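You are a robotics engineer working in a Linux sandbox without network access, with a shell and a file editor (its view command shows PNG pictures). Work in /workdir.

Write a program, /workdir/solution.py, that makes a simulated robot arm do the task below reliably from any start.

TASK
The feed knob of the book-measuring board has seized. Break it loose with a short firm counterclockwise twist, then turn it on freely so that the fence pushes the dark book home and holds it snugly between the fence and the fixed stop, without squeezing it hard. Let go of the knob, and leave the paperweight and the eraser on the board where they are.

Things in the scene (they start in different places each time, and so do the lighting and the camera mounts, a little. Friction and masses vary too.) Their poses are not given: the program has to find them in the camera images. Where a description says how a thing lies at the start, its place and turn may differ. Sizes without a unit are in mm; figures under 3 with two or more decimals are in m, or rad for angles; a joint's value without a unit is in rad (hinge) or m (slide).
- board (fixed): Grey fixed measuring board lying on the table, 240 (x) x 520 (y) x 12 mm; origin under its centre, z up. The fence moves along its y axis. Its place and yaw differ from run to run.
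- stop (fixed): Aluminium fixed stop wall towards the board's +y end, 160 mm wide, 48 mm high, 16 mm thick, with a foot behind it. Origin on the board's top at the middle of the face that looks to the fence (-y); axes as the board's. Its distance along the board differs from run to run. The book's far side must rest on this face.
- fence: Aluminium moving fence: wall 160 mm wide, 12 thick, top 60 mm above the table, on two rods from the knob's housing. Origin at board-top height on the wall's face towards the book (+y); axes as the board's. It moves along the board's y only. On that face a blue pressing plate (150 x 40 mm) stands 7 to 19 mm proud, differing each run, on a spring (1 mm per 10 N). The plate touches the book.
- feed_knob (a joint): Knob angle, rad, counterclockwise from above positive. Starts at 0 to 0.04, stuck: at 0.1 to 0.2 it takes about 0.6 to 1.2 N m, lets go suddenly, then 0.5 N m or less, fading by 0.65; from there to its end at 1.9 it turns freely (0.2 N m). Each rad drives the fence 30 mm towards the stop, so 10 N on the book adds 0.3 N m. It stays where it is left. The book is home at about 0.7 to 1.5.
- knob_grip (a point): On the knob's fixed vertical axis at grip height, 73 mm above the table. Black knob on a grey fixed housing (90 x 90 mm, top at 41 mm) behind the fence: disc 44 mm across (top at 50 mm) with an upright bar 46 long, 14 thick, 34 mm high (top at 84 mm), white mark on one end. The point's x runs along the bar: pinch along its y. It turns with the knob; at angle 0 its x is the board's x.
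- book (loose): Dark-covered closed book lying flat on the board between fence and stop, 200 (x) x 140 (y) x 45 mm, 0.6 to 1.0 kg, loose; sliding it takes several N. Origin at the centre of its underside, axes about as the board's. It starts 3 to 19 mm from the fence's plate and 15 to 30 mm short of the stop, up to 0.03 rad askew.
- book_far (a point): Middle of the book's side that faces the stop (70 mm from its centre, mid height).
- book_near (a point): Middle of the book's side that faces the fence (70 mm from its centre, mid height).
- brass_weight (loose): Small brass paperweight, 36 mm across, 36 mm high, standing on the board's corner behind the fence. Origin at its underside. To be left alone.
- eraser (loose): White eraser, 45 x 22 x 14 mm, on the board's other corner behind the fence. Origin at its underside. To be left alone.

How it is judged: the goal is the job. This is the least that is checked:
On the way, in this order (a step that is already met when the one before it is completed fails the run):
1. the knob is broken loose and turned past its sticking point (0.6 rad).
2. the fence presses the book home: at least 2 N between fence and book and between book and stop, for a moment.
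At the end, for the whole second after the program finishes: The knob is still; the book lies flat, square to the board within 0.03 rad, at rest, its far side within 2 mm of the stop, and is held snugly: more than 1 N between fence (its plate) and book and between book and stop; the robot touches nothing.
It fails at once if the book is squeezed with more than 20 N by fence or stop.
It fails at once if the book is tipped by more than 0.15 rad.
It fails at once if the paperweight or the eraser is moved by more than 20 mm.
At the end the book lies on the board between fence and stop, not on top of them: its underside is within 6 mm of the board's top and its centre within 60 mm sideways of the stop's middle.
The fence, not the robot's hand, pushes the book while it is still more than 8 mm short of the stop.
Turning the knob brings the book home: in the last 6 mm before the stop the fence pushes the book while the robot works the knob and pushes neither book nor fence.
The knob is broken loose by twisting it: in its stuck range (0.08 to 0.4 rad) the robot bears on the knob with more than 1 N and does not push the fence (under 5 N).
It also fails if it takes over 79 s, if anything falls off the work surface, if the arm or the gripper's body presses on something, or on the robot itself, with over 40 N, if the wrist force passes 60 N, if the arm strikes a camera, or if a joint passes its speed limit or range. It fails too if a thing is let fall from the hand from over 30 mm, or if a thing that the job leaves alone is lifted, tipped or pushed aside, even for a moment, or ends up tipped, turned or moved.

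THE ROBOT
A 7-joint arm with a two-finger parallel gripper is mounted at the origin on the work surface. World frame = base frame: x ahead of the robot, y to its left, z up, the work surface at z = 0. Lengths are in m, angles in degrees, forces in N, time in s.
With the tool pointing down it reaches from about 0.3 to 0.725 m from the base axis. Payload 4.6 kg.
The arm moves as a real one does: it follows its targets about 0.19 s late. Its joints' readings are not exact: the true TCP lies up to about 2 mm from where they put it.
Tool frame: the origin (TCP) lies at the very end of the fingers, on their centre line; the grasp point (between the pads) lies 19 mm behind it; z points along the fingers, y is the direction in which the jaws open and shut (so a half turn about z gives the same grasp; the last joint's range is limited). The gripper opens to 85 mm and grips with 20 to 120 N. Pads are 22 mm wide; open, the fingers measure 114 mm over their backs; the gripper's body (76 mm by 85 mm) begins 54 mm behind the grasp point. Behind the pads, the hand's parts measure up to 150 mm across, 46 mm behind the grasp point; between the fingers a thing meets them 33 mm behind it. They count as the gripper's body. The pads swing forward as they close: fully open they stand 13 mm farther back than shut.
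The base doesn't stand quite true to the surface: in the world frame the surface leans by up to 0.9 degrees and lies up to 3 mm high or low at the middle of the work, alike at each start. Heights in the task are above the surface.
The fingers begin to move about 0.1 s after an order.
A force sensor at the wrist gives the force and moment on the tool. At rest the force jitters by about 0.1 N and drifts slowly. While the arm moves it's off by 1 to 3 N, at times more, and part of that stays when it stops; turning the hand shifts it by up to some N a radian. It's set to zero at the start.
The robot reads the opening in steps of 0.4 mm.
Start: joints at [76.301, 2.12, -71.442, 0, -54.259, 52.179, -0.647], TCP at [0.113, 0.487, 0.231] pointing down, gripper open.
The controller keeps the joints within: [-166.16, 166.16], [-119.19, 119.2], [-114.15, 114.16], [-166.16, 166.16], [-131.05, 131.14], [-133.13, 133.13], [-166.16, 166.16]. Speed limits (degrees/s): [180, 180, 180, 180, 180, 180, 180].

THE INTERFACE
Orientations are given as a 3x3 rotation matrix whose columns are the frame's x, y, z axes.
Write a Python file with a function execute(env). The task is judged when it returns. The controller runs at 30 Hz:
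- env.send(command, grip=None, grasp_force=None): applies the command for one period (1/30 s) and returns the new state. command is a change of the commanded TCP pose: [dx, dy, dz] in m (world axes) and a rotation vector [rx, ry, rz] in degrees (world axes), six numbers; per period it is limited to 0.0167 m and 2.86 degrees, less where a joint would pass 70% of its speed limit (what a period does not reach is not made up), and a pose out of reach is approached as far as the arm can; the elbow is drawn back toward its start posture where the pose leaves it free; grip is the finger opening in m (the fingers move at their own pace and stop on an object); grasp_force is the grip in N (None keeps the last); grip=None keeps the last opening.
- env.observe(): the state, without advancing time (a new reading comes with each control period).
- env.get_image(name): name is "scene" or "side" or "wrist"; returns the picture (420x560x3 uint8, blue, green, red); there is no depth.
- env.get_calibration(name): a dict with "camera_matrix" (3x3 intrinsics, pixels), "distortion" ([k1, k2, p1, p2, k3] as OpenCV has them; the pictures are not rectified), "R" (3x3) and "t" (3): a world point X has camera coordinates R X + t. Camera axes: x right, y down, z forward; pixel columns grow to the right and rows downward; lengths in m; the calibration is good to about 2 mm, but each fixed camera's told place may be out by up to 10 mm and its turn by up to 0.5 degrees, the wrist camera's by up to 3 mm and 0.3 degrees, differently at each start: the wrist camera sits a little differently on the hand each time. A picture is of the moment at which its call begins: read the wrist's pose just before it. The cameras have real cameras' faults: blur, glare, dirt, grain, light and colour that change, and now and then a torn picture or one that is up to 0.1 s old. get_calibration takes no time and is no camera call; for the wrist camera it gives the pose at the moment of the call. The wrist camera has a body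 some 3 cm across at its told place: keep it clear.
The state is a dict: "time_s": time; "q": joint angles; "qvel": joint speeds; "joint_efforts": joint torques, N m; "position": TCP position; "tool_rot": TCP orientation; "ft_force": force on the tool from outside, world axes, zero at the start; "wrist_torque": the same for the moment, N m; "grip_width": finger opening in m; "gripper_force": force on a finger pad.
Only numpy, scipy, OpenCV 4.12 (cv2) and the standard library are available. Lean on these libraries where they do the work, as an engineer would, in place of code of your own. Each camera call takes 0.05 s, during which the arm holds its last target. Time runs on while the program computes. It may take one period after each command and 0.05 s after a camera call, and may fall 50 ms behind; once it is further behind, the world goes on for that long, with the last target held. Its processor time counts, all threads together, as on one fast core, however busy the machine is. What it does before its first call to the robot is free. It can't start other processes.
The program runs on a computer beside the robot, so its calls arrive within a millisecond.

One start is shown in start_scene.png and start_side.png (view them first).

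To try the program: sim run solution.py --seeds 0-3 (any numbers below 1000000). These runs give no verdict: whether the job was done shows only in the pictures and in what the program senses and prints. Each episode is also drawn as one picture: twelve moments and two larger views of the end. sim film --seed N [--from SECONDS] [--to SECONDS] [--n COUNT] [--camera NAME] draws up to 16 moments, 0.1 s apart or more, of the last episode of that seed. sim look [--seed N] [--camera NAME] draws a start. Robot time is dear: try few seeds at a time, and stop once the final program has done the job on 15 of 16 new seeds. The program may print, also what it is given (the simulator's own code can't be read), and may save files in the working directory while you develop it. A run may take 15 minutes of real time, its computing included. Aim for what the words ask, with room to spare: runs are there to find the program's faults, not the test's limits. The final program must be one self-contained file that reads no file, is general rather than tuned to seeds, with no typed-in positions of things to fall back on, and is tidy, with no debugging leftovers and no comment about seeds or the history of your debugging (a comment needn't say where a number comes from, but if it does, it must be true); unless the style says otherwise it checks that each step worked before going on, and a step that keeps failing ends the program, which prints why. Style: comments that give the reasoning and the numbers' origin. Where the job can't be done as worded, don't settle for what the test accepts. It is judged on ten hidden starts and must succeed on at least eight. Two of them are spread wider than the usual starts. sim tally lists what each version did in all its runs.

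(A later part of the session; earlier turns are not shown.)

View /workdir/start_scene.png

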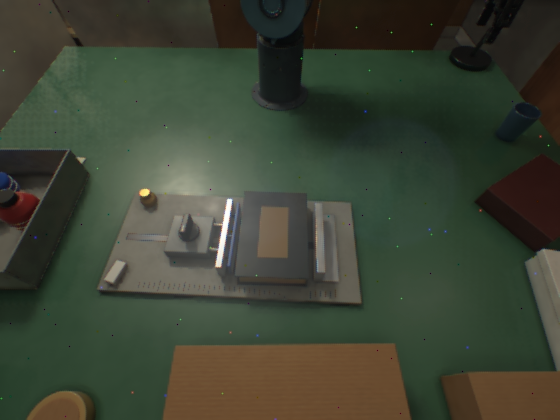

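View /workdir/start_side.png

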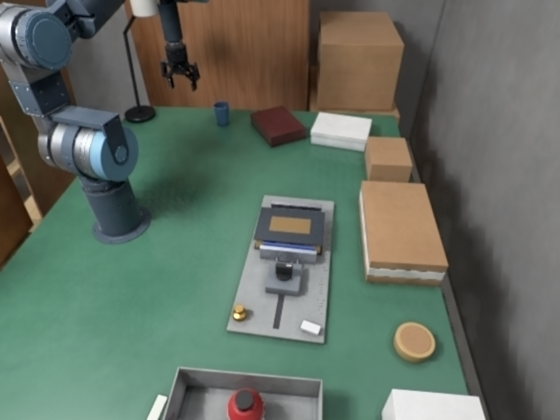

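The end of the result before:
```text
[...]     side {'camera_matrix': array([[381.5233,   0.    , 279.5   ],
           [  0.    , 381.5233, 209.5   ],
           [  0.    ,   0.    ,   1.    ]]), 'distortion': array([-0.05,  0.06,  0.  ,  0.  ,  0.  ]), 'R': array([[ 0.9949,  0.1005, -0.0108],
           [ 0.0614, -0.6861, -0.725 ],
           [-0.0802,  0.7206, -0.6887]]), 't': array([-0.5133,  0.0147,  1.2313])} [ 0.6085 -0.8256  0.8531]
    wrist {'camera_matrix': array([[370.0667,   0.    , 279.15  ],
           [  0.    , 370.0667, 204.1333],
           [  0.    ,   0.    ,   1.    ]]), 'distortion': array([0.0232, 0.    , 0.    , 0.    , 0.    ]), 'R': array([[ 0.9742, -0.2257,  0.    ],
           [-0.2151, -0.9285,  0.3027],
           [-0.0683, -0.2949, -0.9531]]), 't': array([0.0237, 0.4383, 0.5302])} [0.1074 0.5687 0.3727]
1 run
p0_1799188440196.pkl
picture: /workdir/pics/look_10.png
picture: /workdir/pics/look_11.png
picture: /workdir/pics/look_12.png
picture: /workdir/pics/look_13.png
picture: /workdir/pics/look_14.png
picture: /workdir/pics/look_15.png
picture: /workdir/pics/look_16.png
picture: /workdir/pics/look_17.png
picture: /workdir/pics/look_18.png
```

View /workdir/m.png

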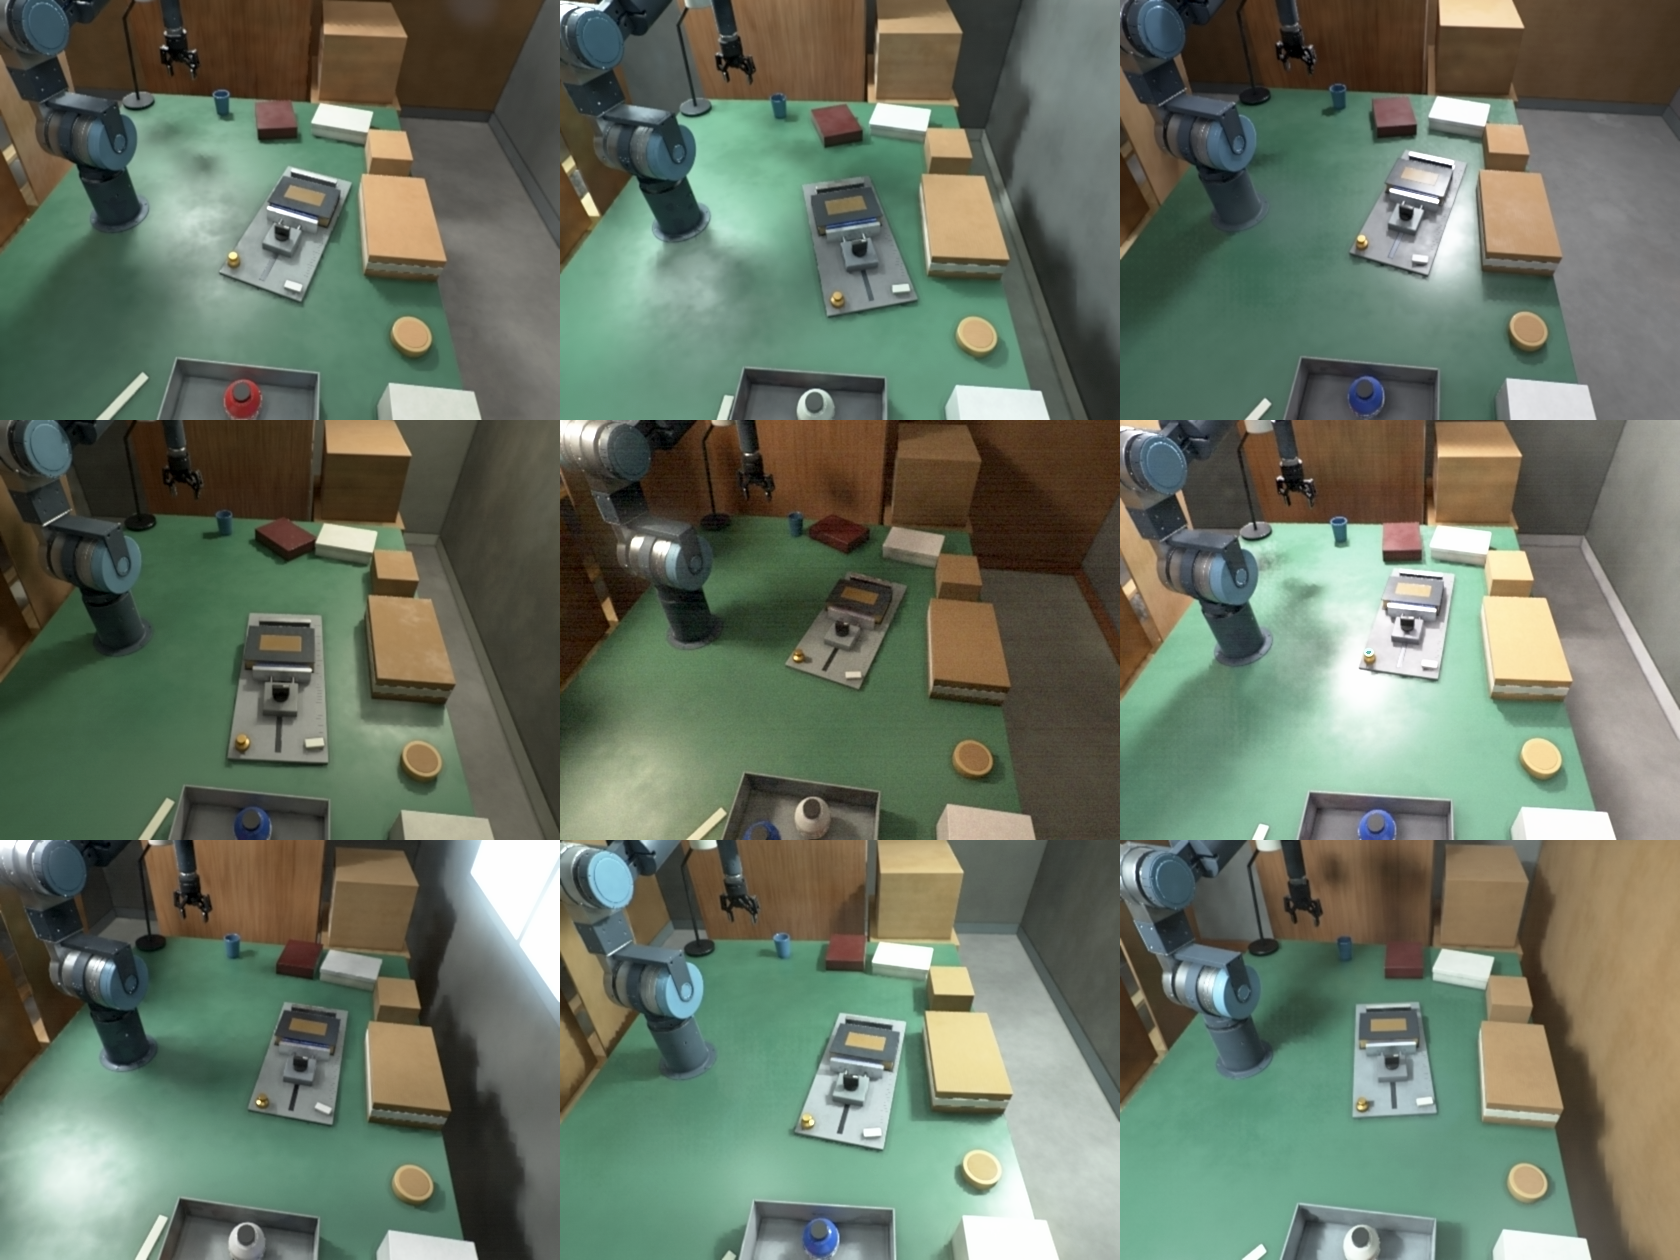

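```bash
cd /workdir; cat > v.py <<'E'
import numpy as np, cv2
def project(cal,P):
    X=np.asarray(P,float)@np.asarray(cal['R']).T+cal['t']
    z=np.maximum(X[...,2:],1e-3); u=X[...,:2]/z
    k1,k2,p1,p2,k3=cal['distortion']; r2=(u*u).sum(-1,keepdims=True)
    u=u*(1+r2*(k1+r2*(k2+r2*k3)))
    K=cal['camera_matrix']; return u*[K[0,0],K[1,1]]+K[:2,2]
def rect(im,cal,xs,ys,z):
    X,Y=np.meshgrid(xs,ys,indexing='ij')
    uv=project(cal,np.dstack([X,Y,np.full_like(X,z)])).astype(np.float32)
    return cv2.remap(im,uv,None,cv2.INTER_LINEAR,borderMode=cv2.BORDER_REPLICATE)
def green(im):
    f=cv2.GaussianBlur(cv2.medianBlur(im,3).astype(np.float32),(0,0),1)
    return (f[...,1]-(f[...,0]+f[...,2])/2)/(f.mean(2)+10)
CELL=.004
xs=np.arange(.05,.95,CELL); ys=np.arange(-.65,.65,CELL)
def coarse(views):
    g=np.mean([np.clip(rect(green(i),c,xs,ys,.012)/.15,0,1) for i,c in views],0)
    lum=np.mean([np.log(rect(cv2.medianBlur(i,3),c,xs,ys,.057).mean(2)+10) for i,c in views],0).astype(np.float32)
    k=np.arange(-80,81)*CELL; X,Y=np.meshgrid(k,k,indexing='ij'); best=(-9,)
    for a in np.radians(np.arange(-90,90,2.)):
        u=X*np.cos(a)+Y*np.sin(a); v=-X*np.sin(a)+Y*np.cos(a)
        d=np.maximum(abs(u)-.12,abs(v)-.26)
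        i=(d<0)&(d>-.025); o=(d>0)&(d<.025)
        s=cv2.filter2D(g,-1,(o/o.sum()-i/i.sum()).astype(np.float32))
        _,m,_,(c,r)=cv2.minMaxLoc(s)
        if m>best[0]: best=(m,xs[r],ys[c],a)
    return best
E
cat > t.py <<'E'
from v import *; import pickle,glob,time
d=pickle.load(open(glob.glob('d/p0*')[0],'rb'))
views=[(np.median(d[n][1],0).astype(np.uint8),d[n][0]) for n in('scene','side')]
t=time.time();b=coarse(views);print(b,time.time()-t, coarse(views[:1]),coarse(views[1:]))
_,x,y,a=b
rows=[]
for z in(.012,.041,.057):
  U,V=np.meshgrid(np.arange(-.15,.15,.001),np.arange(-.3,.3,.001),indexing='ij')
  P=np.dstack([x+U*np.cos(a)-V*np.sin(a),y+U*np.sin(a)+V*np.cos(a),U*0+z])
  rows.append(np.hstack([cv2.remap(i,project(c,P).astype(np.float32),None,cv2.INTER_CUBIC) for i,c in views]))
cv2.imwrite('m.png',np.vstack(rows))
s=d['s'];c=d['wrist'][0]
print(s['tool_rot'].T@(-c['R'].T@c['t']-s['position']), s['tool_rot'].T@c['R'].T)
E
python3 t.py
```

View /workdir/m.png

```text
(0.5052993893623352, np.float64(0.5580000000000005), np.float64(0.002000000000000557), np.float64(-0.2792526803190927)) 0.34795308113098145 (0.5139161944389343, np.float64(0.5540000000000005), np.float64(0.002000000000000557), np.float64(-0.2792526803190927)) (0.5034376382827759, np.float64(0.5580000000000005), np.float64(0.002000000000000557), np.float64(-0.2792526803190927))
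[ 0.07834828 -0.0237693  -0.14164131] [[ 1.99983759e-04 -9.53244619e-01 -3.02199695e-01]
 [ 9.99999975e-01  1.61455283e-04  1.52473265e-04]
 [-9.65525821e-05 -3.02199718e-01  9.53244628e-01]]
```

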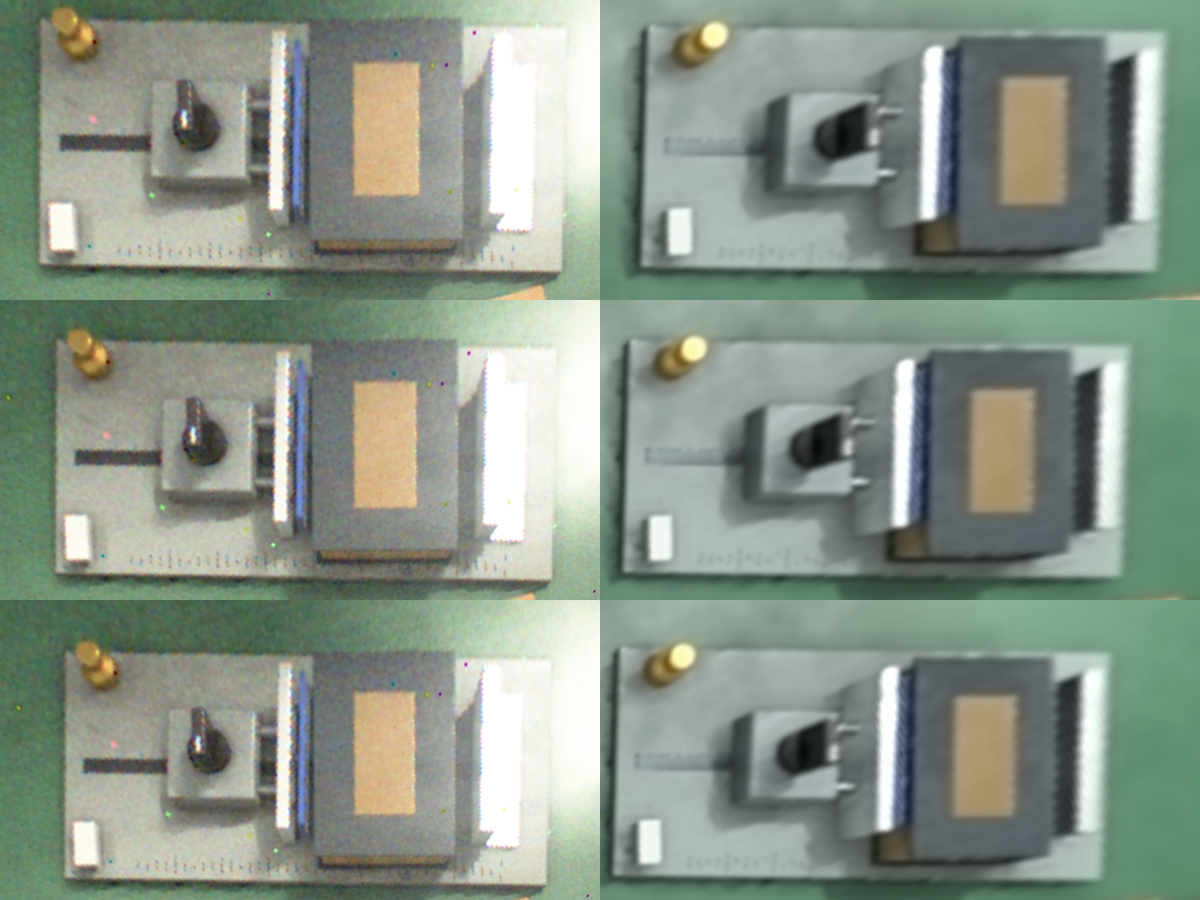

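```bash
cd /workdir; (cat v.py; cat <<'E'
import pickle,time
from scipy.spatial.transform import Rotation as Rot
def down(a): return np.array([[np.cos(a),np.sin(a),0],[np.sin(a),-np.cos(a),0],[0,0,-1.]])
def execute(env):
    np.set_printoptions(precision=4,suppress=True,linewidth=150)
    s=env.observe(); st={'p':s['position'].copy(),'R':s['tool_rot'].copy()}
    def shot(n):
        c=env.get_calibration(n); return np.median([env.get_image(n) for _ in range(3)],0).astype(np.uint8),c
    def move(p,a):
        dp=p-st['p']; rv=Rot.from_matrix(down(a)@st['R'].T).as_rotvec(degrees=True)
        n=int(30*max(.5,1.6*np.linalg.norm(dp)/.35,1.6*np.linalg.norm(rv)/70))
        for w in np.diff((1-np.cos(np.linspace(0,np.pi,n+1)))/2): env.send(np.r_[dp,rv]*w)
        for _ in range(15): s=env.send(np.zeros(6))
        st['p']=p;st['R']=down(a)
        print(s['time_s'],s['position']-p,Rot.from_matrix(down(a)@s['tool_rot'].T).as_rotvec(degrees=True),s['q'],s['ft_force'],s['wrist_torque'])
    out={'fixed':[shot('scene'),shot('side')]}
    b=coarse(out['fixed']); print(b); out['b']=b; _,x,y,a=b
    ey=np.array([-np.sin(a),np.cos(a),0]); o=np.array([x,y,0]); out['w']=[]
    for v,z,t in((.11,.2,90),(-.1,.16,90),(-.1,.16,0),(-.1,.11,0)):
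        move(o+v*ey+[0,0,z],a+np.radians(t)); out['w'].append(shot('wrist')+(env.observe(),))
    pickle.dump(out,open('d/p1_%d.pkl'%(abs(x*1e3+y*1e6)),'wb'))
E
) > p1.py; sim run p1.py --seeds 0-2; python3 -c "
import cv2,numpy as np,pickle,glob
cv2.imwrite('m.png',np.vstack([np.hstack([w[0] for w in pickle.load(open(f,'rb'))['w']]) for f in glob.glob('d/p1*')]))"
```

View /workdir/m.png

```text
seed 0: ran (10.82 s, 0.36 s of it while the program computed)
  peaks (forces smoothed over 0.04 s; joint_speed as a share of its limit): {'wrist_N': 0.97, 'joint_speed': 0.38}
  printed:
    (0.5052993893623352, np.float64(0.5580000000000005), np.float64(0.002000000000000557), np.float64(-0.2792526803190927))
    3.925 [-0.      0.0002  0.0003] [-0.0217  0.0156 -0.012 ] [  9.8467  19.7808 -57.639    0.0191 -44.8828  57.6782 -64.1631] [-0.2286  0.1435 -0.3915] [ 0.0001  0.0124 -0.0018]
    5.5417 [0.0002 0.0006 0.0003] [-0.0367  0.0185 -0.0277] [-10.631    8.9512 -73.4449   0.0398 -49.8069  47.7856 -84.6554] [ 0.0767  0.0487 -0.2317] [-0.0001  0.0057  0.0045]
    8.225 [ 0.     -0.      0.0002] [0.0062 0.0296 0.0073] [-10.6628   8.9196 -73.4814  -0.0006 -49.8399  47.7289   5.3424] [ 1.5385 -1.9719  0.0182] [-0.0643 -0.0506 -0.022 ]
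    9.375 [0.0001 0.0001 0.0004] [ 0.0176  0.0411 -0.0006] [-10.6381   9.8983 -78.4471  -0.0097 -48.5698  43.0412   5.3591] [ 1.34   -2.0976  0.1347] [-0.0773 -0.0388 -0.0194]
seed 1: ran (10.68 s, 0.32 s of it while the program computed)
  peaks (forces smoothed over 0.04 s; joint_speed as a share of its limit): {'wrist_N': 0.98, 'joint_speed': 0.38}
  printed:
    (0.5586869120597839, np.float64(0.5580000000000005), np.float64(-0.033999999999999475), np.float64(0.2792526803190927))
    3.7833 [-0.0001  0.0003  0.0003] [-0.0299 -0.0078 -0.0078] [  7.1383   7.6703 -69.9536   0.0313 -51.0019  51.3783 -98.8648] [ 0.5949  0.9896 -0.2816] [ 0.0035  0.0054 -0.0133]
    5.4 [0.0001 0.0007 0.0004] [-0.0488  0.0053 -0.029 ] [ -13.0365   20.184   -61.7991    0.0492  -44.4113   53.6113 -119.0606] [0.4732 0.8445 0.273 ] [-0.0014 -0.0006 -0.0045]
    8.0833 [ 0.0003 -0.      0.0004] [-0.0027  0.0573 -0.0015] [-13.075   20.1774 -61.7896   0.0157 -44.4664  53.5113 -29.0763] [-0.8749 -0.0798  0.331 ] [-0.0006  0.0117  0.0021]
    9.2333 [0.0001 0.0002 0.0005] [-0.0018  0.049   0.003 ] [-13.0599  20.9932 -66.7089   0.0128 -43.5543  48.6963 -29.0583] [-1.0828  0.0005  0.1266] [-0.0059  0.0126 -0.0031]
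seed 2: ran (10.61 s, 0.34 s of it while the program computed)
  peaks (forces smoothed over 0.04 s; joint_speed as a share of its limit): {'wrist_N': 0.97, 'joint_speed': 0.38}
  printed:
    (0.5011733174324036, np.float64(0.5700000000000005), np.float64(0.08600000000000063), np.float64(-0.24434609527920614))
    3.7083 [-0.0001  0.0003  0.0003] [-0.0291  0.0149 -0.01  ] [ 17.3965  25.4467 -51.4892   0.0239 -41.8813  61.16   -58.6101] [ 0.1805 -0.2157  0.2911] [-0.0007  0.0002 -0.0008]
    5.325 [0.0002 0.0006 0.0003] [-0.0398  0.0199 -0.0254] [ -1.7208  10.2414 -72.1767   0.0408 -49.1172  48.4461 -77.7427] [ 0.0884 -0.1554  0.0863] [-0.0141  0.0012  0.0002]
    8.0083 [0.     0.0001 0.0002] [0.0031 0.0323 0.0022] [ -1.7366  10.2126 -72.2034  -0.0021 -49.2041  48.3476  12.2633] [-0.5824 -0.3201 -0.0523] [ 0.0043 -0.0113 -0.0031]
    9.1583 [0.0002 0.0002 0.0005] [0.0164 0.049  0.003 ] [ -1.718   11.1879 -77.1348  -0.0149 -47.9794  43.6484  12.2826] [-0.2826 -0.4515 -0.1212] [ 0.0094  0.0015 -0.0103]
seed 0 drawn, picture: /workdir/pics/film_4_0.png
seed 1 drawn, picture: /workdir/pics/film_4_1.png
seed 2 drawn, picture: /workdir/pics/film_4_2.png
3 run
```

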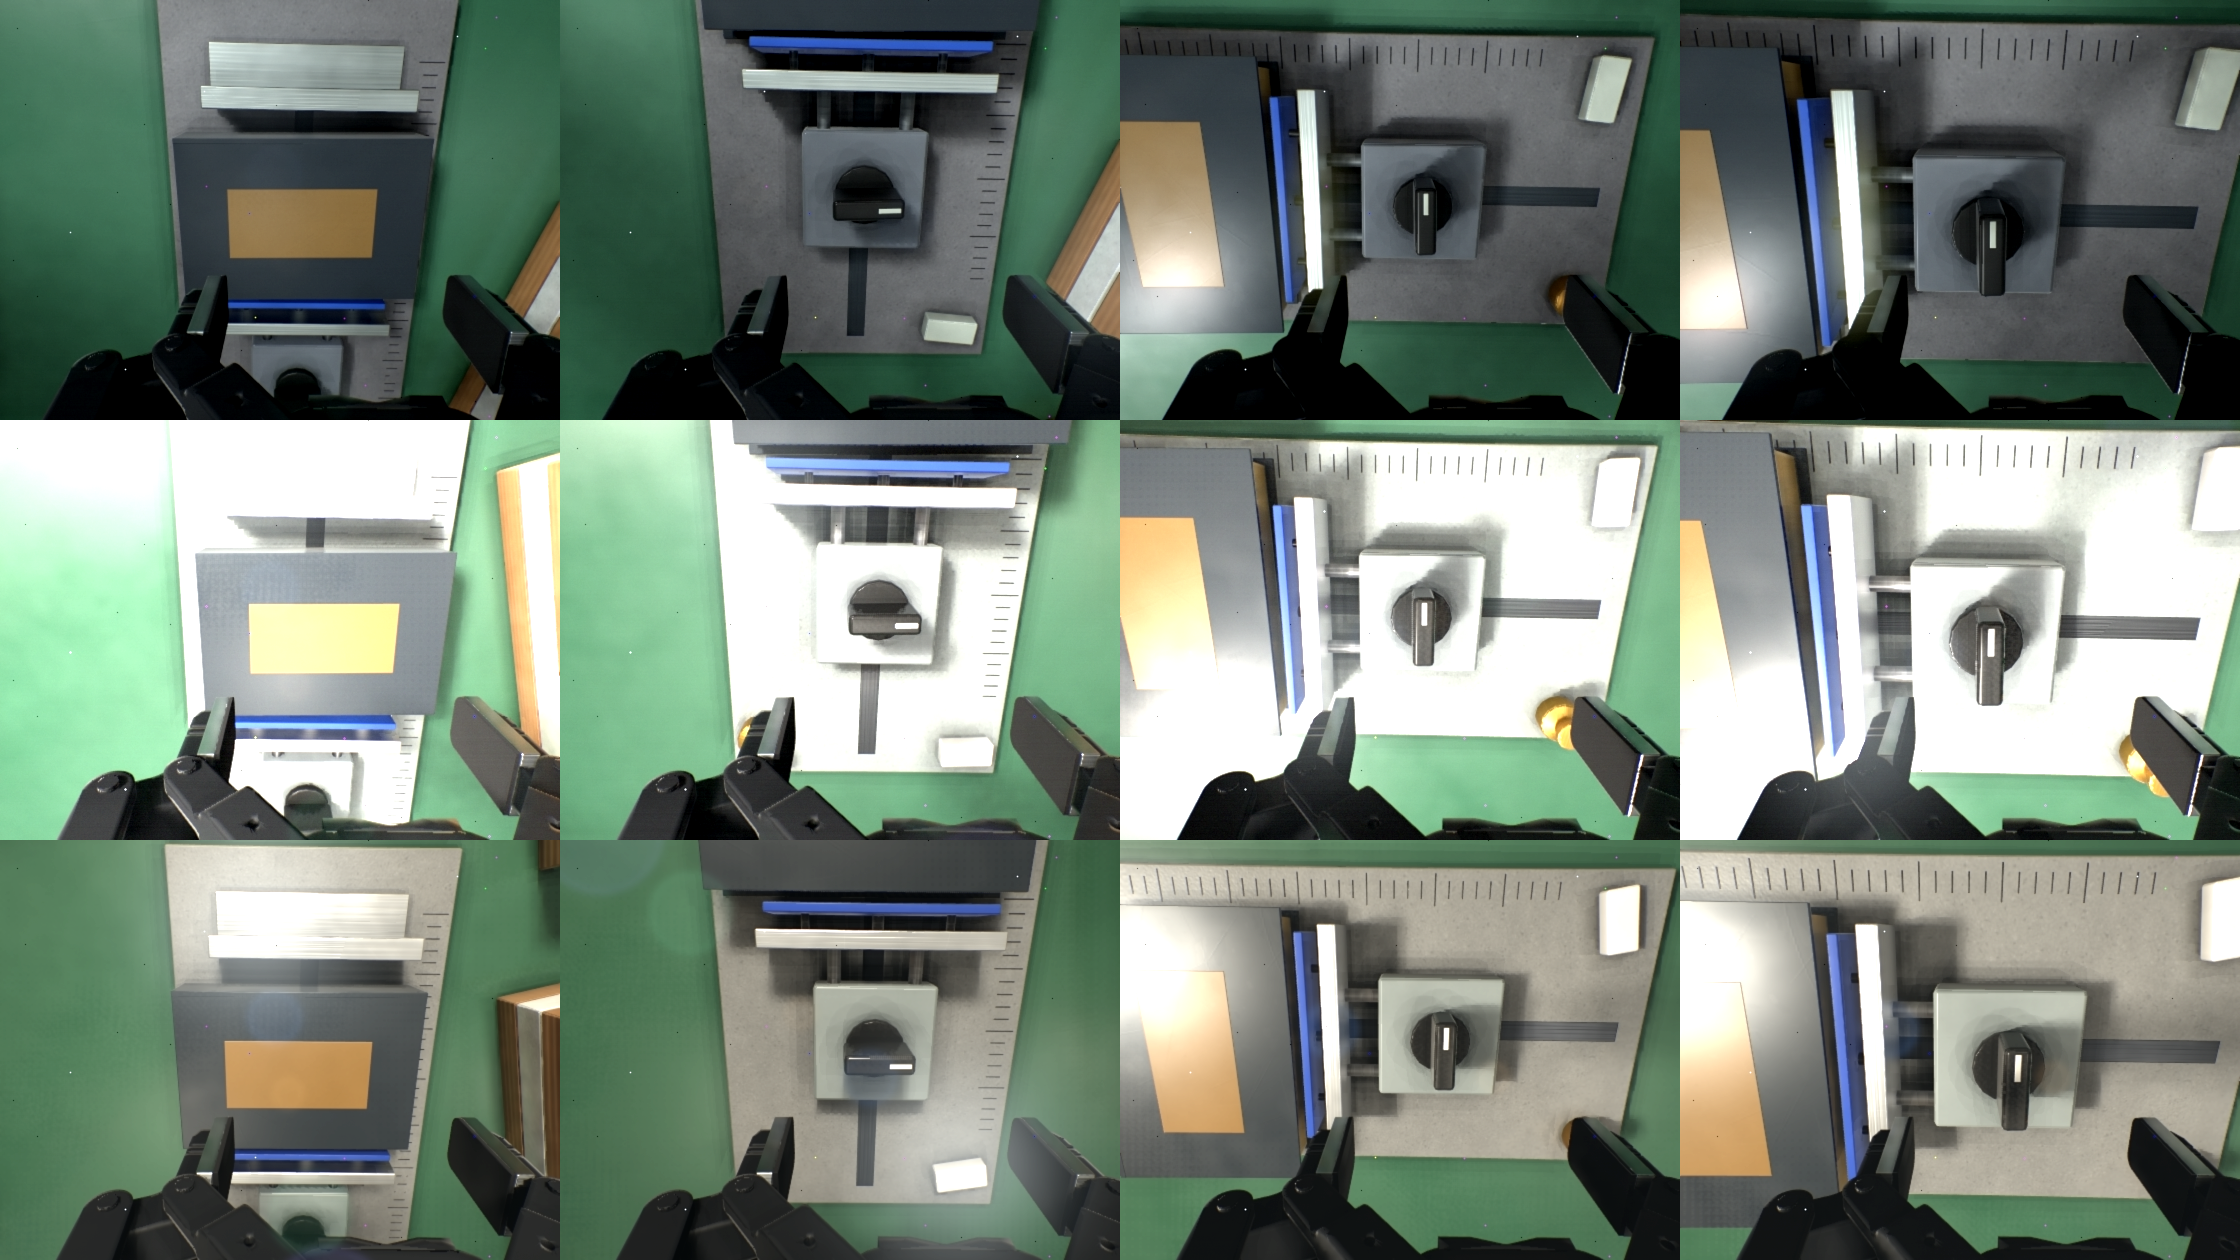

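```bash
cd /workdir; cat > solution.py <<'E'
"""Free the seized feed knob and wind the fence on until the book is snug.

1. The two fixed cameras find the board and, roughly, the knob on it.
2. The wrist camera fits the knob's outline from two sides.
3. The hand pinches the bar from above and twists the knob loose.
4. It turns on slowly until the wrist torque shows that the book is clamped.
5. It lets go, backs off, and looks whether the knob stayed where it was left.

Units are m, rad, N and s. "Given" marks figures from the task description.
"""
import cv2
import numpy as np
from scipy.ndimage import map_coordinates
from scipy.optimize import least_squares
from scipy.spatial.transform import Rotation

DT = 1 / 30
UP = np.array([0.0, 0.0, 1.0])

# Geometry (given); heights are above the table.
BOARD_HALF = (0.120, 0.260)
BOARD_TOP = 0.012
HOUSING_TOP = 0.041
DISC_RADIUS, DISC_TOP = 0.022, 0.050
BAR_HALF, BAR_TOP = (0.023, 0.007), 0.084

# The feed (given).
FREE_TORQUE = 0.2       # N m to turn the knob with no load
LEAD = 0.030            # m of fence travel per rad, hence also N m per N
KNOB_END = 1.9

# Fingertips 10 mm over the disc: room for the table's and the arm's height
# errors, while 24 mm of the bar are still between the pads.
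TIP_HEIGHT = DISC_TOP + 0.010
# From here the knob is mid-picture, with the tips 46 mm over the bar.
LOOK_HEIGHT = 0.130
# 13 mm of room on each side of the bar, and well clear of the fence.
OPENING = 0.040
# The 1.2 N m breakaway across 22 mm pads needs 55 N; take about twice that.
GRIP_FORCE = 110.0


class StepFailed(Exception):
    """A step did not work; the message says why."""


def attempt(step, tries):
    """Run a step until it works; the last failure is passed on."""
    for _ in range(tries - 1):
        try:
            return step()
        except StepFailed as why:
            print(f"trying again: {why}")
    return step()


def turn_z(angle):
    return Rotation.from_euler("z", angle).as_matrix()


# ---------------------------------------------------------------- vision

class View:
    """A picture with its calibration, taken while the arm stands still."""

    def __init__(self, env, name):
        cal = env.get_calibration(name)
        self.K, self.dist, self.R, self.t = (
            np.asarray(cal[k], float) for k in ("camera_matrix", "distortion", "R", "t"))
        # The median of three drops a torn or stale frame; the spatial median
        # drops hot pixels.
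        frames = np.median([env.get_image(name) for _ in range(3)], axis=0)
        bgr = cv2.medianBlur(frames.astype(np.uint8), 3).astype(np.float32)
        self.grey = bgr.mean(axis=2)
        # Ratios and logarithms hardly change with the exposure; the added 10
        # keeps the grain in black areas from being blown up.
        self.log_grey = np.log(self.grey + 10)
        self.greenness = (bgr[..., 1] - (bgr[..., 0] + bgr[..., 2]) / 2) / (self.grey + 10)

    def project(self, points, shift=0.0):
        """Pixels of world points; shift corrects the camera's place, in its own axes.

        OpenCV's lens model, written out because cv2.projectPoints also builds
        a Jacobian, which is wasted time on whole maps.
        """
        cam = points @ self.R.T + self.t + shift
        x, y = cam[..., 0] / cam[..., 2], cam[..., 1] / cam[..., 2]
        k1, k2, p1, p2, k3 = self.dist
        r2 = x * x + y * y
        radial = 1 + r2 * (k1 + r2 * (k2 + r2 * k3))
        u = x * radial + 2 * p1 * x * y + p2 * (r2 + 2 * x * x)
        v = y * radial + 2 * p2 * x * y + p1 * (r2 + 2 * y * y)
        return np.stack([u, v], axis=-1) * self.K.diagonal()[:2] + self.K[:2, 2]

    def top_down(self, layer, points):
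        """One of this view's layers, sampled on a grid of world points."""
        return cv2.remap(layer, self.project(points).astype(np.float32), None,
                         cv2.INTER_LINEAR, borderMode=cv2.BORDER_REPLICATE)


def grid(half_x, half_y, cell):
    """Level grid of 3-D points about the origin."""
    xs, ys = (np.arange(-round(h / cell), round(h / cell) + 1) * cell for h in (half_x, half_y))
    x, y = np.meshgrid(xs, ys, indexing="ij")
    return np.dstack([x, y, np.zeros_like(x)])


def contrast(picture, outer, inner):
    """At every cell, the mean under the outer mask less that under the inner."""
    kernel = outer / outer.sum() - inner / inner.sum()
    return cv2.filter2D(picture, -1, kernel.astype(np.float32))


def find_board(views):
    """Centre and yaw (within a half turn) of the grey rectangle on the green table."""
    cell = 0.005
    # The map covers the arm's reach in front of the base.
    points = grid(0.45, 0.72, cell) + [0.5, 0.0, BOARD_TOP]
    # Capping the greenness lets table paled by glare count like the rest of it.
    green = np.mean([np.clip(v.top_down(v.greenness, points) / 0.15, 0, 1) for v in views], axis=0)
    patch = grid(0.32, 0.32, cell)
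    found = []
    for yaw in np.radians(np.arange(-90, 90, 2)):
        outside = (np.abs((patch @ turn_z(yaw))[..., :2]) - BOARD_HALF).max(axis=2)
        rim = np.abs(outside) < 0.025
        score = contrast(green, rim & (outside > 0), rim & (outside < 0))
        found.append((score.max(), points.reshape(-1, 3)[score.argmax()], yaw))
    score, centre, yaw = max(found, key=lambda f: f[0])
    if score < 0.25:        # the board scores about 0.5 or more
        raise StepFailed(f"no board seen (score {score:.2f})")
    print(f"board at {centre[:2].round(3)}, yaw {yaw:.2f}, score {score:.2f}")
    return centre, yaw


def find_dark_disc(views, centre, yaw, reach):
    """Foot of the knob's axis, roughly: the best dark spot with light all round it.

    It is sought within `reach` (x, y) of `centre`, in axes turned by `yaw`.
    """
    cell, margin = 0.002, 0.044
    local = grid(reach[0] + margin, reach[1] + margin, cell)
    points = local @ turn_z(yaw).T + [centre[0], centre[1], DISC_TOP]
    picture = np.mean([v.top_down(v.log_grey, points) for v in views], axis=0)
    x, y, _ = np.moveaxis(grid(margin, margin, cell), 2, 0)
    radius = np.hypot(x, y)
    disc = radius < 0.8 * DISC_RADIUS
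    housing = (radius > 1.3 * DISC_RADIUS) & (radius < margin)
    # The weakest of four sides counts, which rules out slots and the book's edges.
    sides = (x > abs(y), -x > abs(y), y > abs(x), -y > abs(x))
    score = np.min([contrast(picture, housing & side, disc) for side in sides], axis=0)
    score[(np.abs(local[..., :2]) > reach).any(axis=2)] = -np.inf
    if score.max() < 0.15:      # black on grey is far more than 15 % darker
        raise StepFailed(f"no knob seen (contrast {score.max():.2f})")
    return points.reshape(-1, 3)[score.argmax()] - DISC_TOP * UP


def knob_edges():
    """Points on the edges of disc and bar with their tangents, and each part's corners."""
    a = np.linspace(0, 2 * np.pi, 72, endpoint=False)
    circle = np.stack([np.cos(a), np.sin(a), 0 * a], axis=1)
    points = [DISC_RADIUS * circle + z * UP for z in (HOUSING_TOP, DISC_TOP)]
    tangents = [np.cross(UP, circle)] * 2
    disc = np.vstack(points)
    plan = np.array([[1, 1, 0], [-1, 1, 0], [-1, -1, 0], [1, -1, 0]]) * [*BAR_HALF, 0]
    top, foot = plan + BAR_TOP * UP, plan + DISC_TOP * UP
    for start, end in [*zip(top, np.roll(top, 1, axis=0)), *zip(top, foot)]:
        length = np.linalg.norm(end - start)
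        line = np.linspace(start, end, round(length / 0.002))[1:-1]
        points.append(line)
        tangents.append(np.tile((end - start) / length, (len(line), 1)))
    return np.vstack(points), np.vstack(tangents), (disc, np.vstack([top, foot]))


KNOB_POINTS, KNOB_TANGENTS, KNOB_PARTS = knob_edges()


def knob_pixels(view, fit, points):
    """Pixels of knob points; fit = foot of the axis (3), bar yaw, camera shift (3)."""
    return view.project(points @ turn_z(fit[3]).T + fit[:3], fit[4:])


def match_outline(view, fit, reach):
    """Pair the model's outline with the sharpest dark-to-light step within `reach` pixels."""
    pixels = knob_pixels(view, fit, KNOB_POINTS)
    along = knob_pixels(view, fit, KNOB_POINTS + 1e-4 * KNOB_TANGENTS) - pixels
    normals = along[:, ::-1] * [1, -1] / np.linalg.norm(along, axis=1, keepdims=True)
    hulls = [cv2.convexHull(knob_pixels(view, fit, p).astype(np.float32)) for p in KNOB_PARTS]

    def covered(spots):
        return np.array([any(cv2.pointPolygonTest(h, s, False) > 0 for h in hulls)
                         for s in spots.tolist()], int)

    # An edge is on the outline if the knob lies on just one side of it.
    outward = covered(pixels - 0.3 * normals) - covered(pixels + 0.3 * normals)
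    on = outward != 0
    pixels, normals = pixels[on], normals[on] * outward[on, None]
    steps = np.arange(-reach, reach + 0.1, 0.25)
    spots = pixels[:, None] + steps[:, None] * normals[:, None]
    outer, inner = (map_coordinates(view.grey, (spots + s * normals[:, None]).T[::-1],
                                    order=1, mode="nearest").T for s in (0.8, -0.8))
    seen = pixels + steps[(outer - inner).argmax(axis=1), None] * normals
    return KNOB_POINTS[on], seen, normals


def fit_knob(views, foot, yaw):
    """Refine the foot of the knob's axis and the bar's yaw on wrist views.

    The camera's mounting error turns with the hand and the knob does not, so
    views a quarter turn apart tell one from the other.
    """
    fit = np.r_[foot, yaw, np.zeros(3)]

    def misses(trial):
        return np.concatenate([((knob_pixels(v, trial, p) - seen) * n).sum(axis=1)
                               for v, (p, seen, n) in zip(views, matches)])

    def residuals(trial):
        # Table height and camera place are given as good to about 3 mm. The
        # outline's points share their errors, so this counts like ten of them.
        return np.r_[misses(trial), np.repeat(trial[[2, 4, 5, 6]] / 0.003, 10)]

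    for reach in (10, 6, 3, 3):
        matches = [match_outline(v, fit, reach) for v in views]
        fit = least_squares(residuals, fit, loss="soft_l1", f_scale=0.7, x_scale="jac").x
    share = np.mean(np.abs(misses(fit)) < 1.0)
    if share < 0.6:         # by chance a third would lie within 1 of 3 pixels
        raise StepFailed(f"the knob's outline does not fit ({share:.0%} of it matches)")
    print(f"knob at {fit[:3].round(4)}, bar yaw {fit[3]:.3f}, {share:.0%} of the outline matches")
    return fit[:3], fit[3]
E
cat > t.py <<'E'
from solution import *; import solution,pickle,glob,time
class F:
    def __init__(s,w): s.w=w
    def get_calibration(s,n): return s.w[1]
    def get_image(s,n): return s.w[0]
V=lambda w:View(F(w),'')
ls=solution.least_squares;last={}
def spy(*a,**k):
    r=ls(*a,**k);last['x']=r.x;return r
solution.least_squares=spy
rows=[]
for f in glob.glob('d/p1*'):
    d=pickle.load(open(f,'rb'));t=time.time()
    fx=[V(w) for w in d['fixed']];c,a=find_board(fx);k=find_dark_disc(fx,c,a,(.02,.22));print(k,(k-c)@turn_z(a),time.time()-t)
    ws=[V(w) for w in d['w']]
    k=find_dark_disc(ws[1:3],k,a,(.04,.04));print(k)
    for sel in([1],[2],[3],[1,2,3],[1,2]):
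        t=time.time();fit_knob([ws[i] for i in sel],k,a);print('   ',sel,last['x'][4:].round(4),round(time.time()-t,2))
    row=[]
    for i in(1,2,3):
        p,seen,n=match_outline(ws[i],last['x'],3);px=knob_pixels(ws[i],last['x'],p);o=px.mean(0).astype(int)-60
        im=cv2.resize(d['w'][i][0][o[1]:o[1]+120,o[0]:o[0]+120],None,fx=4,fy=4,interpolation=cv2.INTER_CUBIC)
        for q in px: cv2.circle(im,tuple(((q-o+.5)*4).astype(int).tolist()),1,(0,0,255),-1)
        row.append(im)
    rows.append(np.hstack(row))
cv2.imwrite('m.png',np.vstack(rows))
E
python3 t.py
```

View /workdir/m.png

```text
board at [ 0.56  -0.035], yaw 0.28, score 0.57
[ 0.58371869 -0.13222872  0.        ] [-0.004 -0.1   -0.012] 0.35219907760620117
[ 0.57766854 -0.12564117  0.        ]
knob at [ 0.5801 -0.1284 -0.0047], bar yaw 0.241, 85% of the outline matches
    [1] [-0.     -0.0006  0.0037] 0.02
knob at [ 0.5785 -0.1255 -0.0049], bar yaw 0.332, 64% of the outline matches
    [2] [-0.     -0.0006  0.0038] 0.02
knob at [ 0.5771 -0.126  -0.0062], bar yaw 0.323, 80% of the outline matches
    [3] [-0.     -0.0006  0.0044] 0.02
knob at [ 0.5802 -0.1259 -0.0029], bar yaw 0.311, 76% of the outline matches
    [1, 2, 3] [-0.0006  0.0009  0.009 ] 0.04
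knob at [ 0.5805 -0.1262 -0.0032], bar yaw 0.296, 79% of the outline matches
    [1, 2] [-0.0009  0.0006  0.0087] 0.03
board at [0.555 0.005], yaw -0.28, score 0.51
[ 0.53156389 -0.08398735  0.        ] [ 0.002 -0.092 -0.012] 0.3612399101257324
[ 0.53622891 -0.08948622  0.        ]
knob at [ 0.5377 -0.089  -0.0049], bar yaw -0.315, 89% of the outline matches
    [1] [-0.     -0.0006  0.0038] 0.02
knob at [ 0.5348 -0.087  -0.0026], bar yaw -0.261, 68% of the outline matches
    [2] [-0.     -0.0005  0.0023] 0.02
knob at [ 0.5337 -0.0868 -0.0034], bar yaw -0.251, 65% of the outline matches
    [3] [-0.     -0.0006  0.0029] 0.02
knob at [ 0.5365 -0.0859 -0.0024], bar yaw -0.264, 72% of the outline matches
    [1, 2, 3] [0.0018 0.0013 0.0062] 0.04
knob at [ 0.5367 -0.0861 -0.0025], bar yaw -0.277, 77% of the outline matches
    [1, 2] [0.0017 0.0011 0.0068] 0.03
board at [0.57  0.085], yaw -0.24, score 0.52
[ 0.55259727 -0.00959992  0.        ] [ 0.006 -0.096 -0.012] 0.36929869651794434
[ 0.54338338 -0.01348632  0.        ]
knob at [ 0.5465 -0.0192 -0.0061], bar yaw -0.288, 84% of the outline matches
    [1] [-0.     -0.0006  0.0044] 0.02
knob at [ 0.5415 -0.0167 -0.0062], bar yaw -0.215, 81% of the outline matches
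    [2] [-0.     -0.0006  0.0044] 0.02
knob at [ 0.541  -0.0164 -0.0058], bar yaw -0.207, 71% of the outline matches
    [3] [-0.     -0.0006  0.0043] 0.02
knob at [ 0.5449 -0.0154 -0.0025], bar yaw -0.217, 71% of the outline matches
    [1, 2, 3] [0.0021 0.0014 0.0095] 0.04
knob at [ 0.545  -0.0157 -0.0027], bar yaw -0.227, 79% of the outline matches
    [1, 2] [0.002  0.0012 0.01  ] 0.03
```

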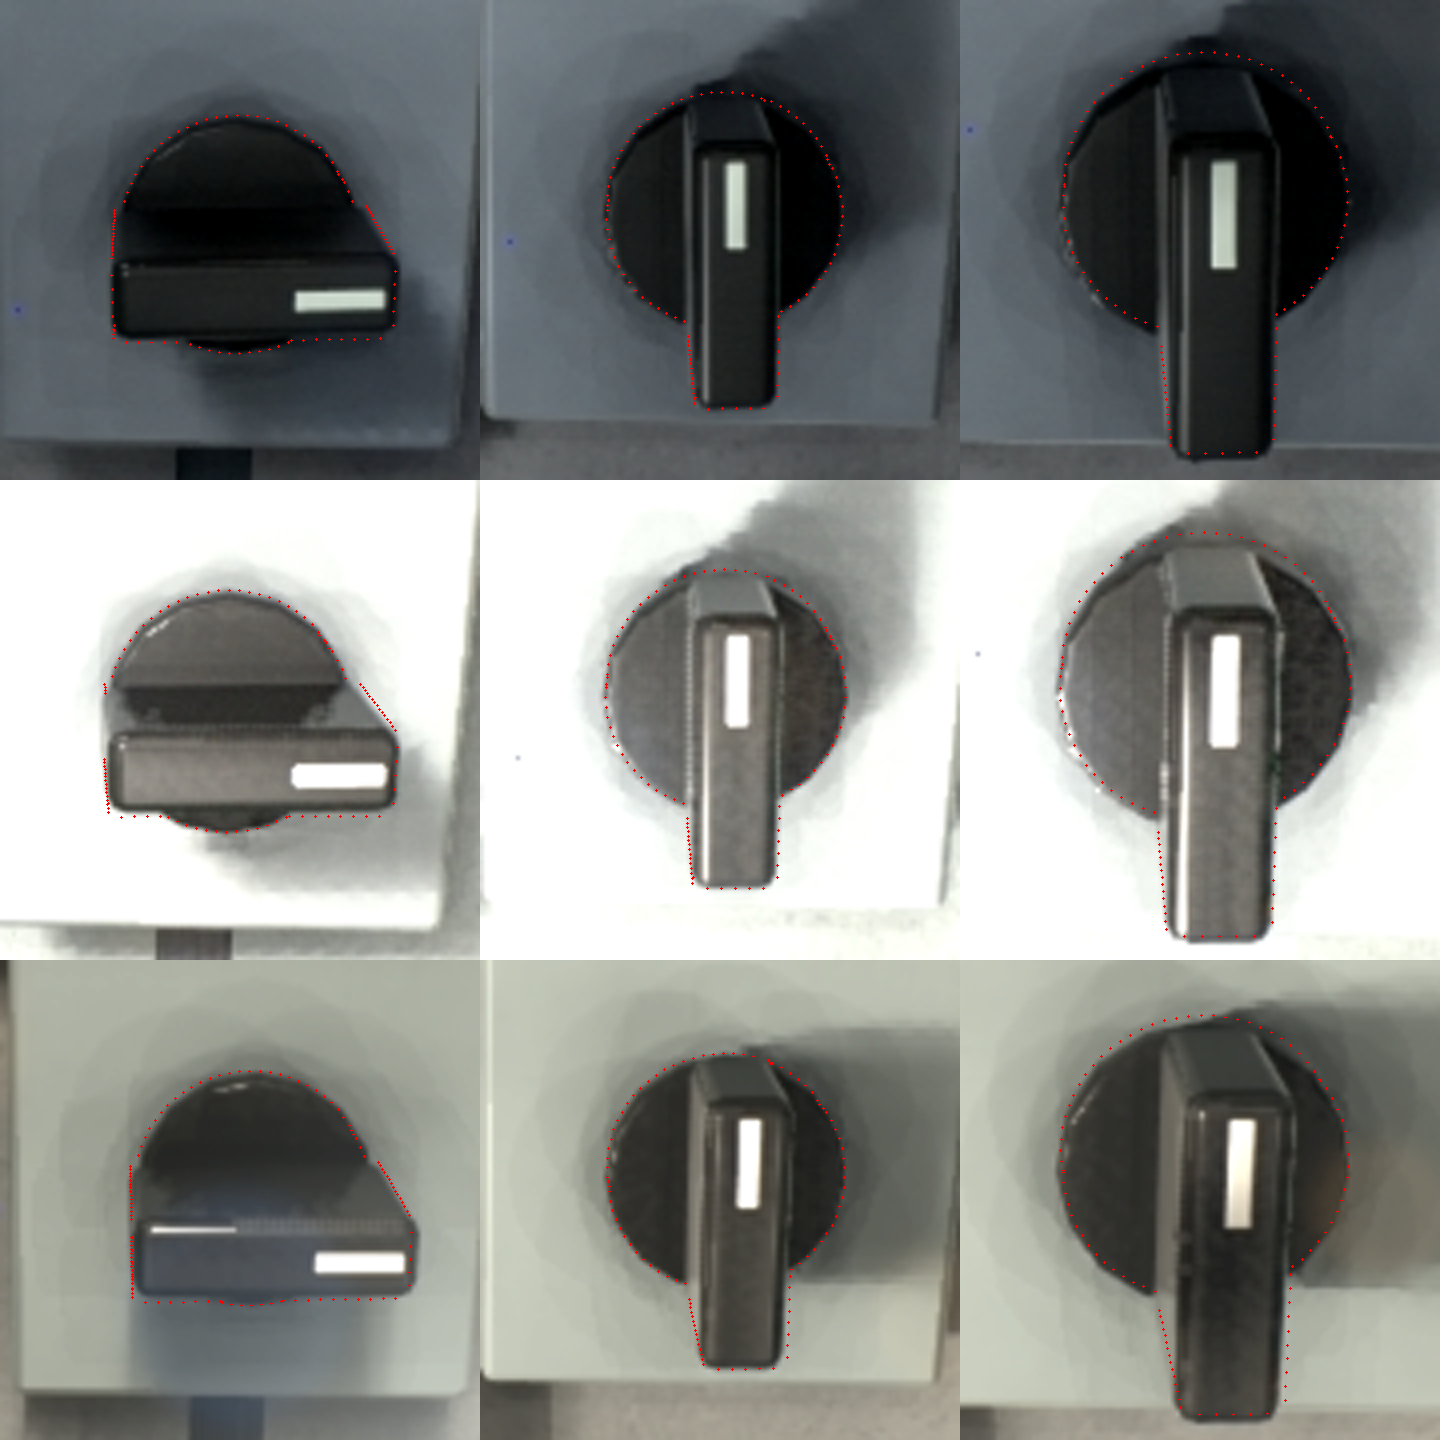

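```bash
cd /workdir; python3 - <<'E'
s=open('solution.py').read()
s=s.replace('''    """Pixels of knob points; fit = foot of the axis (3), bar yaw, camera shift (3)."""
    return view.project(points @ turn_z(fit[3]).T + fit[:3], fit[4:])''','''    """Pixels of knob points; fit = foot of the axis (3), bar yaw, camera shift (3), inset."""
    return view.project(points @ turn_z(fit[3]).T + fit[:3], fit[4:7])''')
s=s.replace('''    views a quarter turn apart tell one from the other.
''','''    views a quarter turn apart tell one from the other. Rounded edges and bloom
    draw the outline in; that inset is fitted too, lest it pass for distance.
''')
s=s.replace("np.r_[foot, yaw, np.zeros(3)]","np.r_[foot, yaw, np.zeros(4)]")
s=s.replace("* n).sum(axis=1)\n","* n).sum(axis=1) - trial[7]\n")
open('solution.py','w').write(s)
E
python3 t.py
```

```text
board at [ 0.56  -0.035], yaw 0.28, score 0.57
[ 0.58371869 -0.13222872  0.        ] [-0.004 -0.1   -0.012] 0.354686975479126
[ 0.57766854 -0.12564117  0.        ]
knob at [ 0.5789 -0.1266 -0.    ], bar yaw 0.276, 85% of the outline matches
    [1] [-0.     -0.      0.      1.6176] 0.02
knob at [ 5.803e-01 -1.246e-01 -4.000e-04], bar yaw 0.292, 79% of the outline matches
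    [2] [-0.0000e+00 -1.0000e-04  3.0000e-04  1.2981e+00] 0.02
knob at [ 0.5804 -0.1244 -0.0006], bar yaw 0.299, 67% of the outline matches
    [3] [-0.0000e+00 -2.0000e-04  6.0000e-04  1.7147e+00] 0.02
knob at [ 0.5807 -0.1263 -0.0014], bar yaw 0.295, 77% of the outline matches
    [1, 2, 3] [-1.700e-03  1.000e-04  1.500e-03  1.278e+00] 0.05
knob at [ 5.807e-01 -1.263e-01 -5.000e-04], bar yaw 0.283, 81% of the outline matches
    [1, 2] [-1.700e-03 -1.000e-04  5.000e-04  1.408e+00] 0.03
board at [0.555 0.005], yaw -0.28, score 0.51
[ 0.53156389 -0.08398735  0.        ] [ 0.002 -0.092 -0.012] 0.34911656379699707
[ 0.53622891 -0.08948622  0.        ]
knob at [ 5.372e-01 -8.700e-02 -1.000e-04], bar yaw -0.303, 91% of the outline matches
    [1] [-0.0000e+00 -0.0000e+00  1.0000e-04  1.4693e+00] 0.02
knob at [ 5.359e-01 -8.710e-02 -2.000e-04], bar yaw -0.279, 77% of the outline matches
    [2] [-0.00e+00 -1.00e-04  2.00e-04  9.45e-01] 0.02
Traceback (most recent call last):
  File "/workdir/t.py", line 18, in <module>
    t=time.time();fit_knob([ws[i] for i in sel],k,a);print('   ',sel,last['x'][4:].round(4),round(time.time()-t,2))
                  ~~~~~~~~^^^^^^^^^^^^^^^^^^^^^^^^^^
  File "/workdir/solution.py", line 228, in fit_knob
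    raise StepFailed(f"the knob's outline does not fit ({share:.0%} of it matches)")
solution.StepFailed: the knob's outline does not fit (57% of it matches)
```

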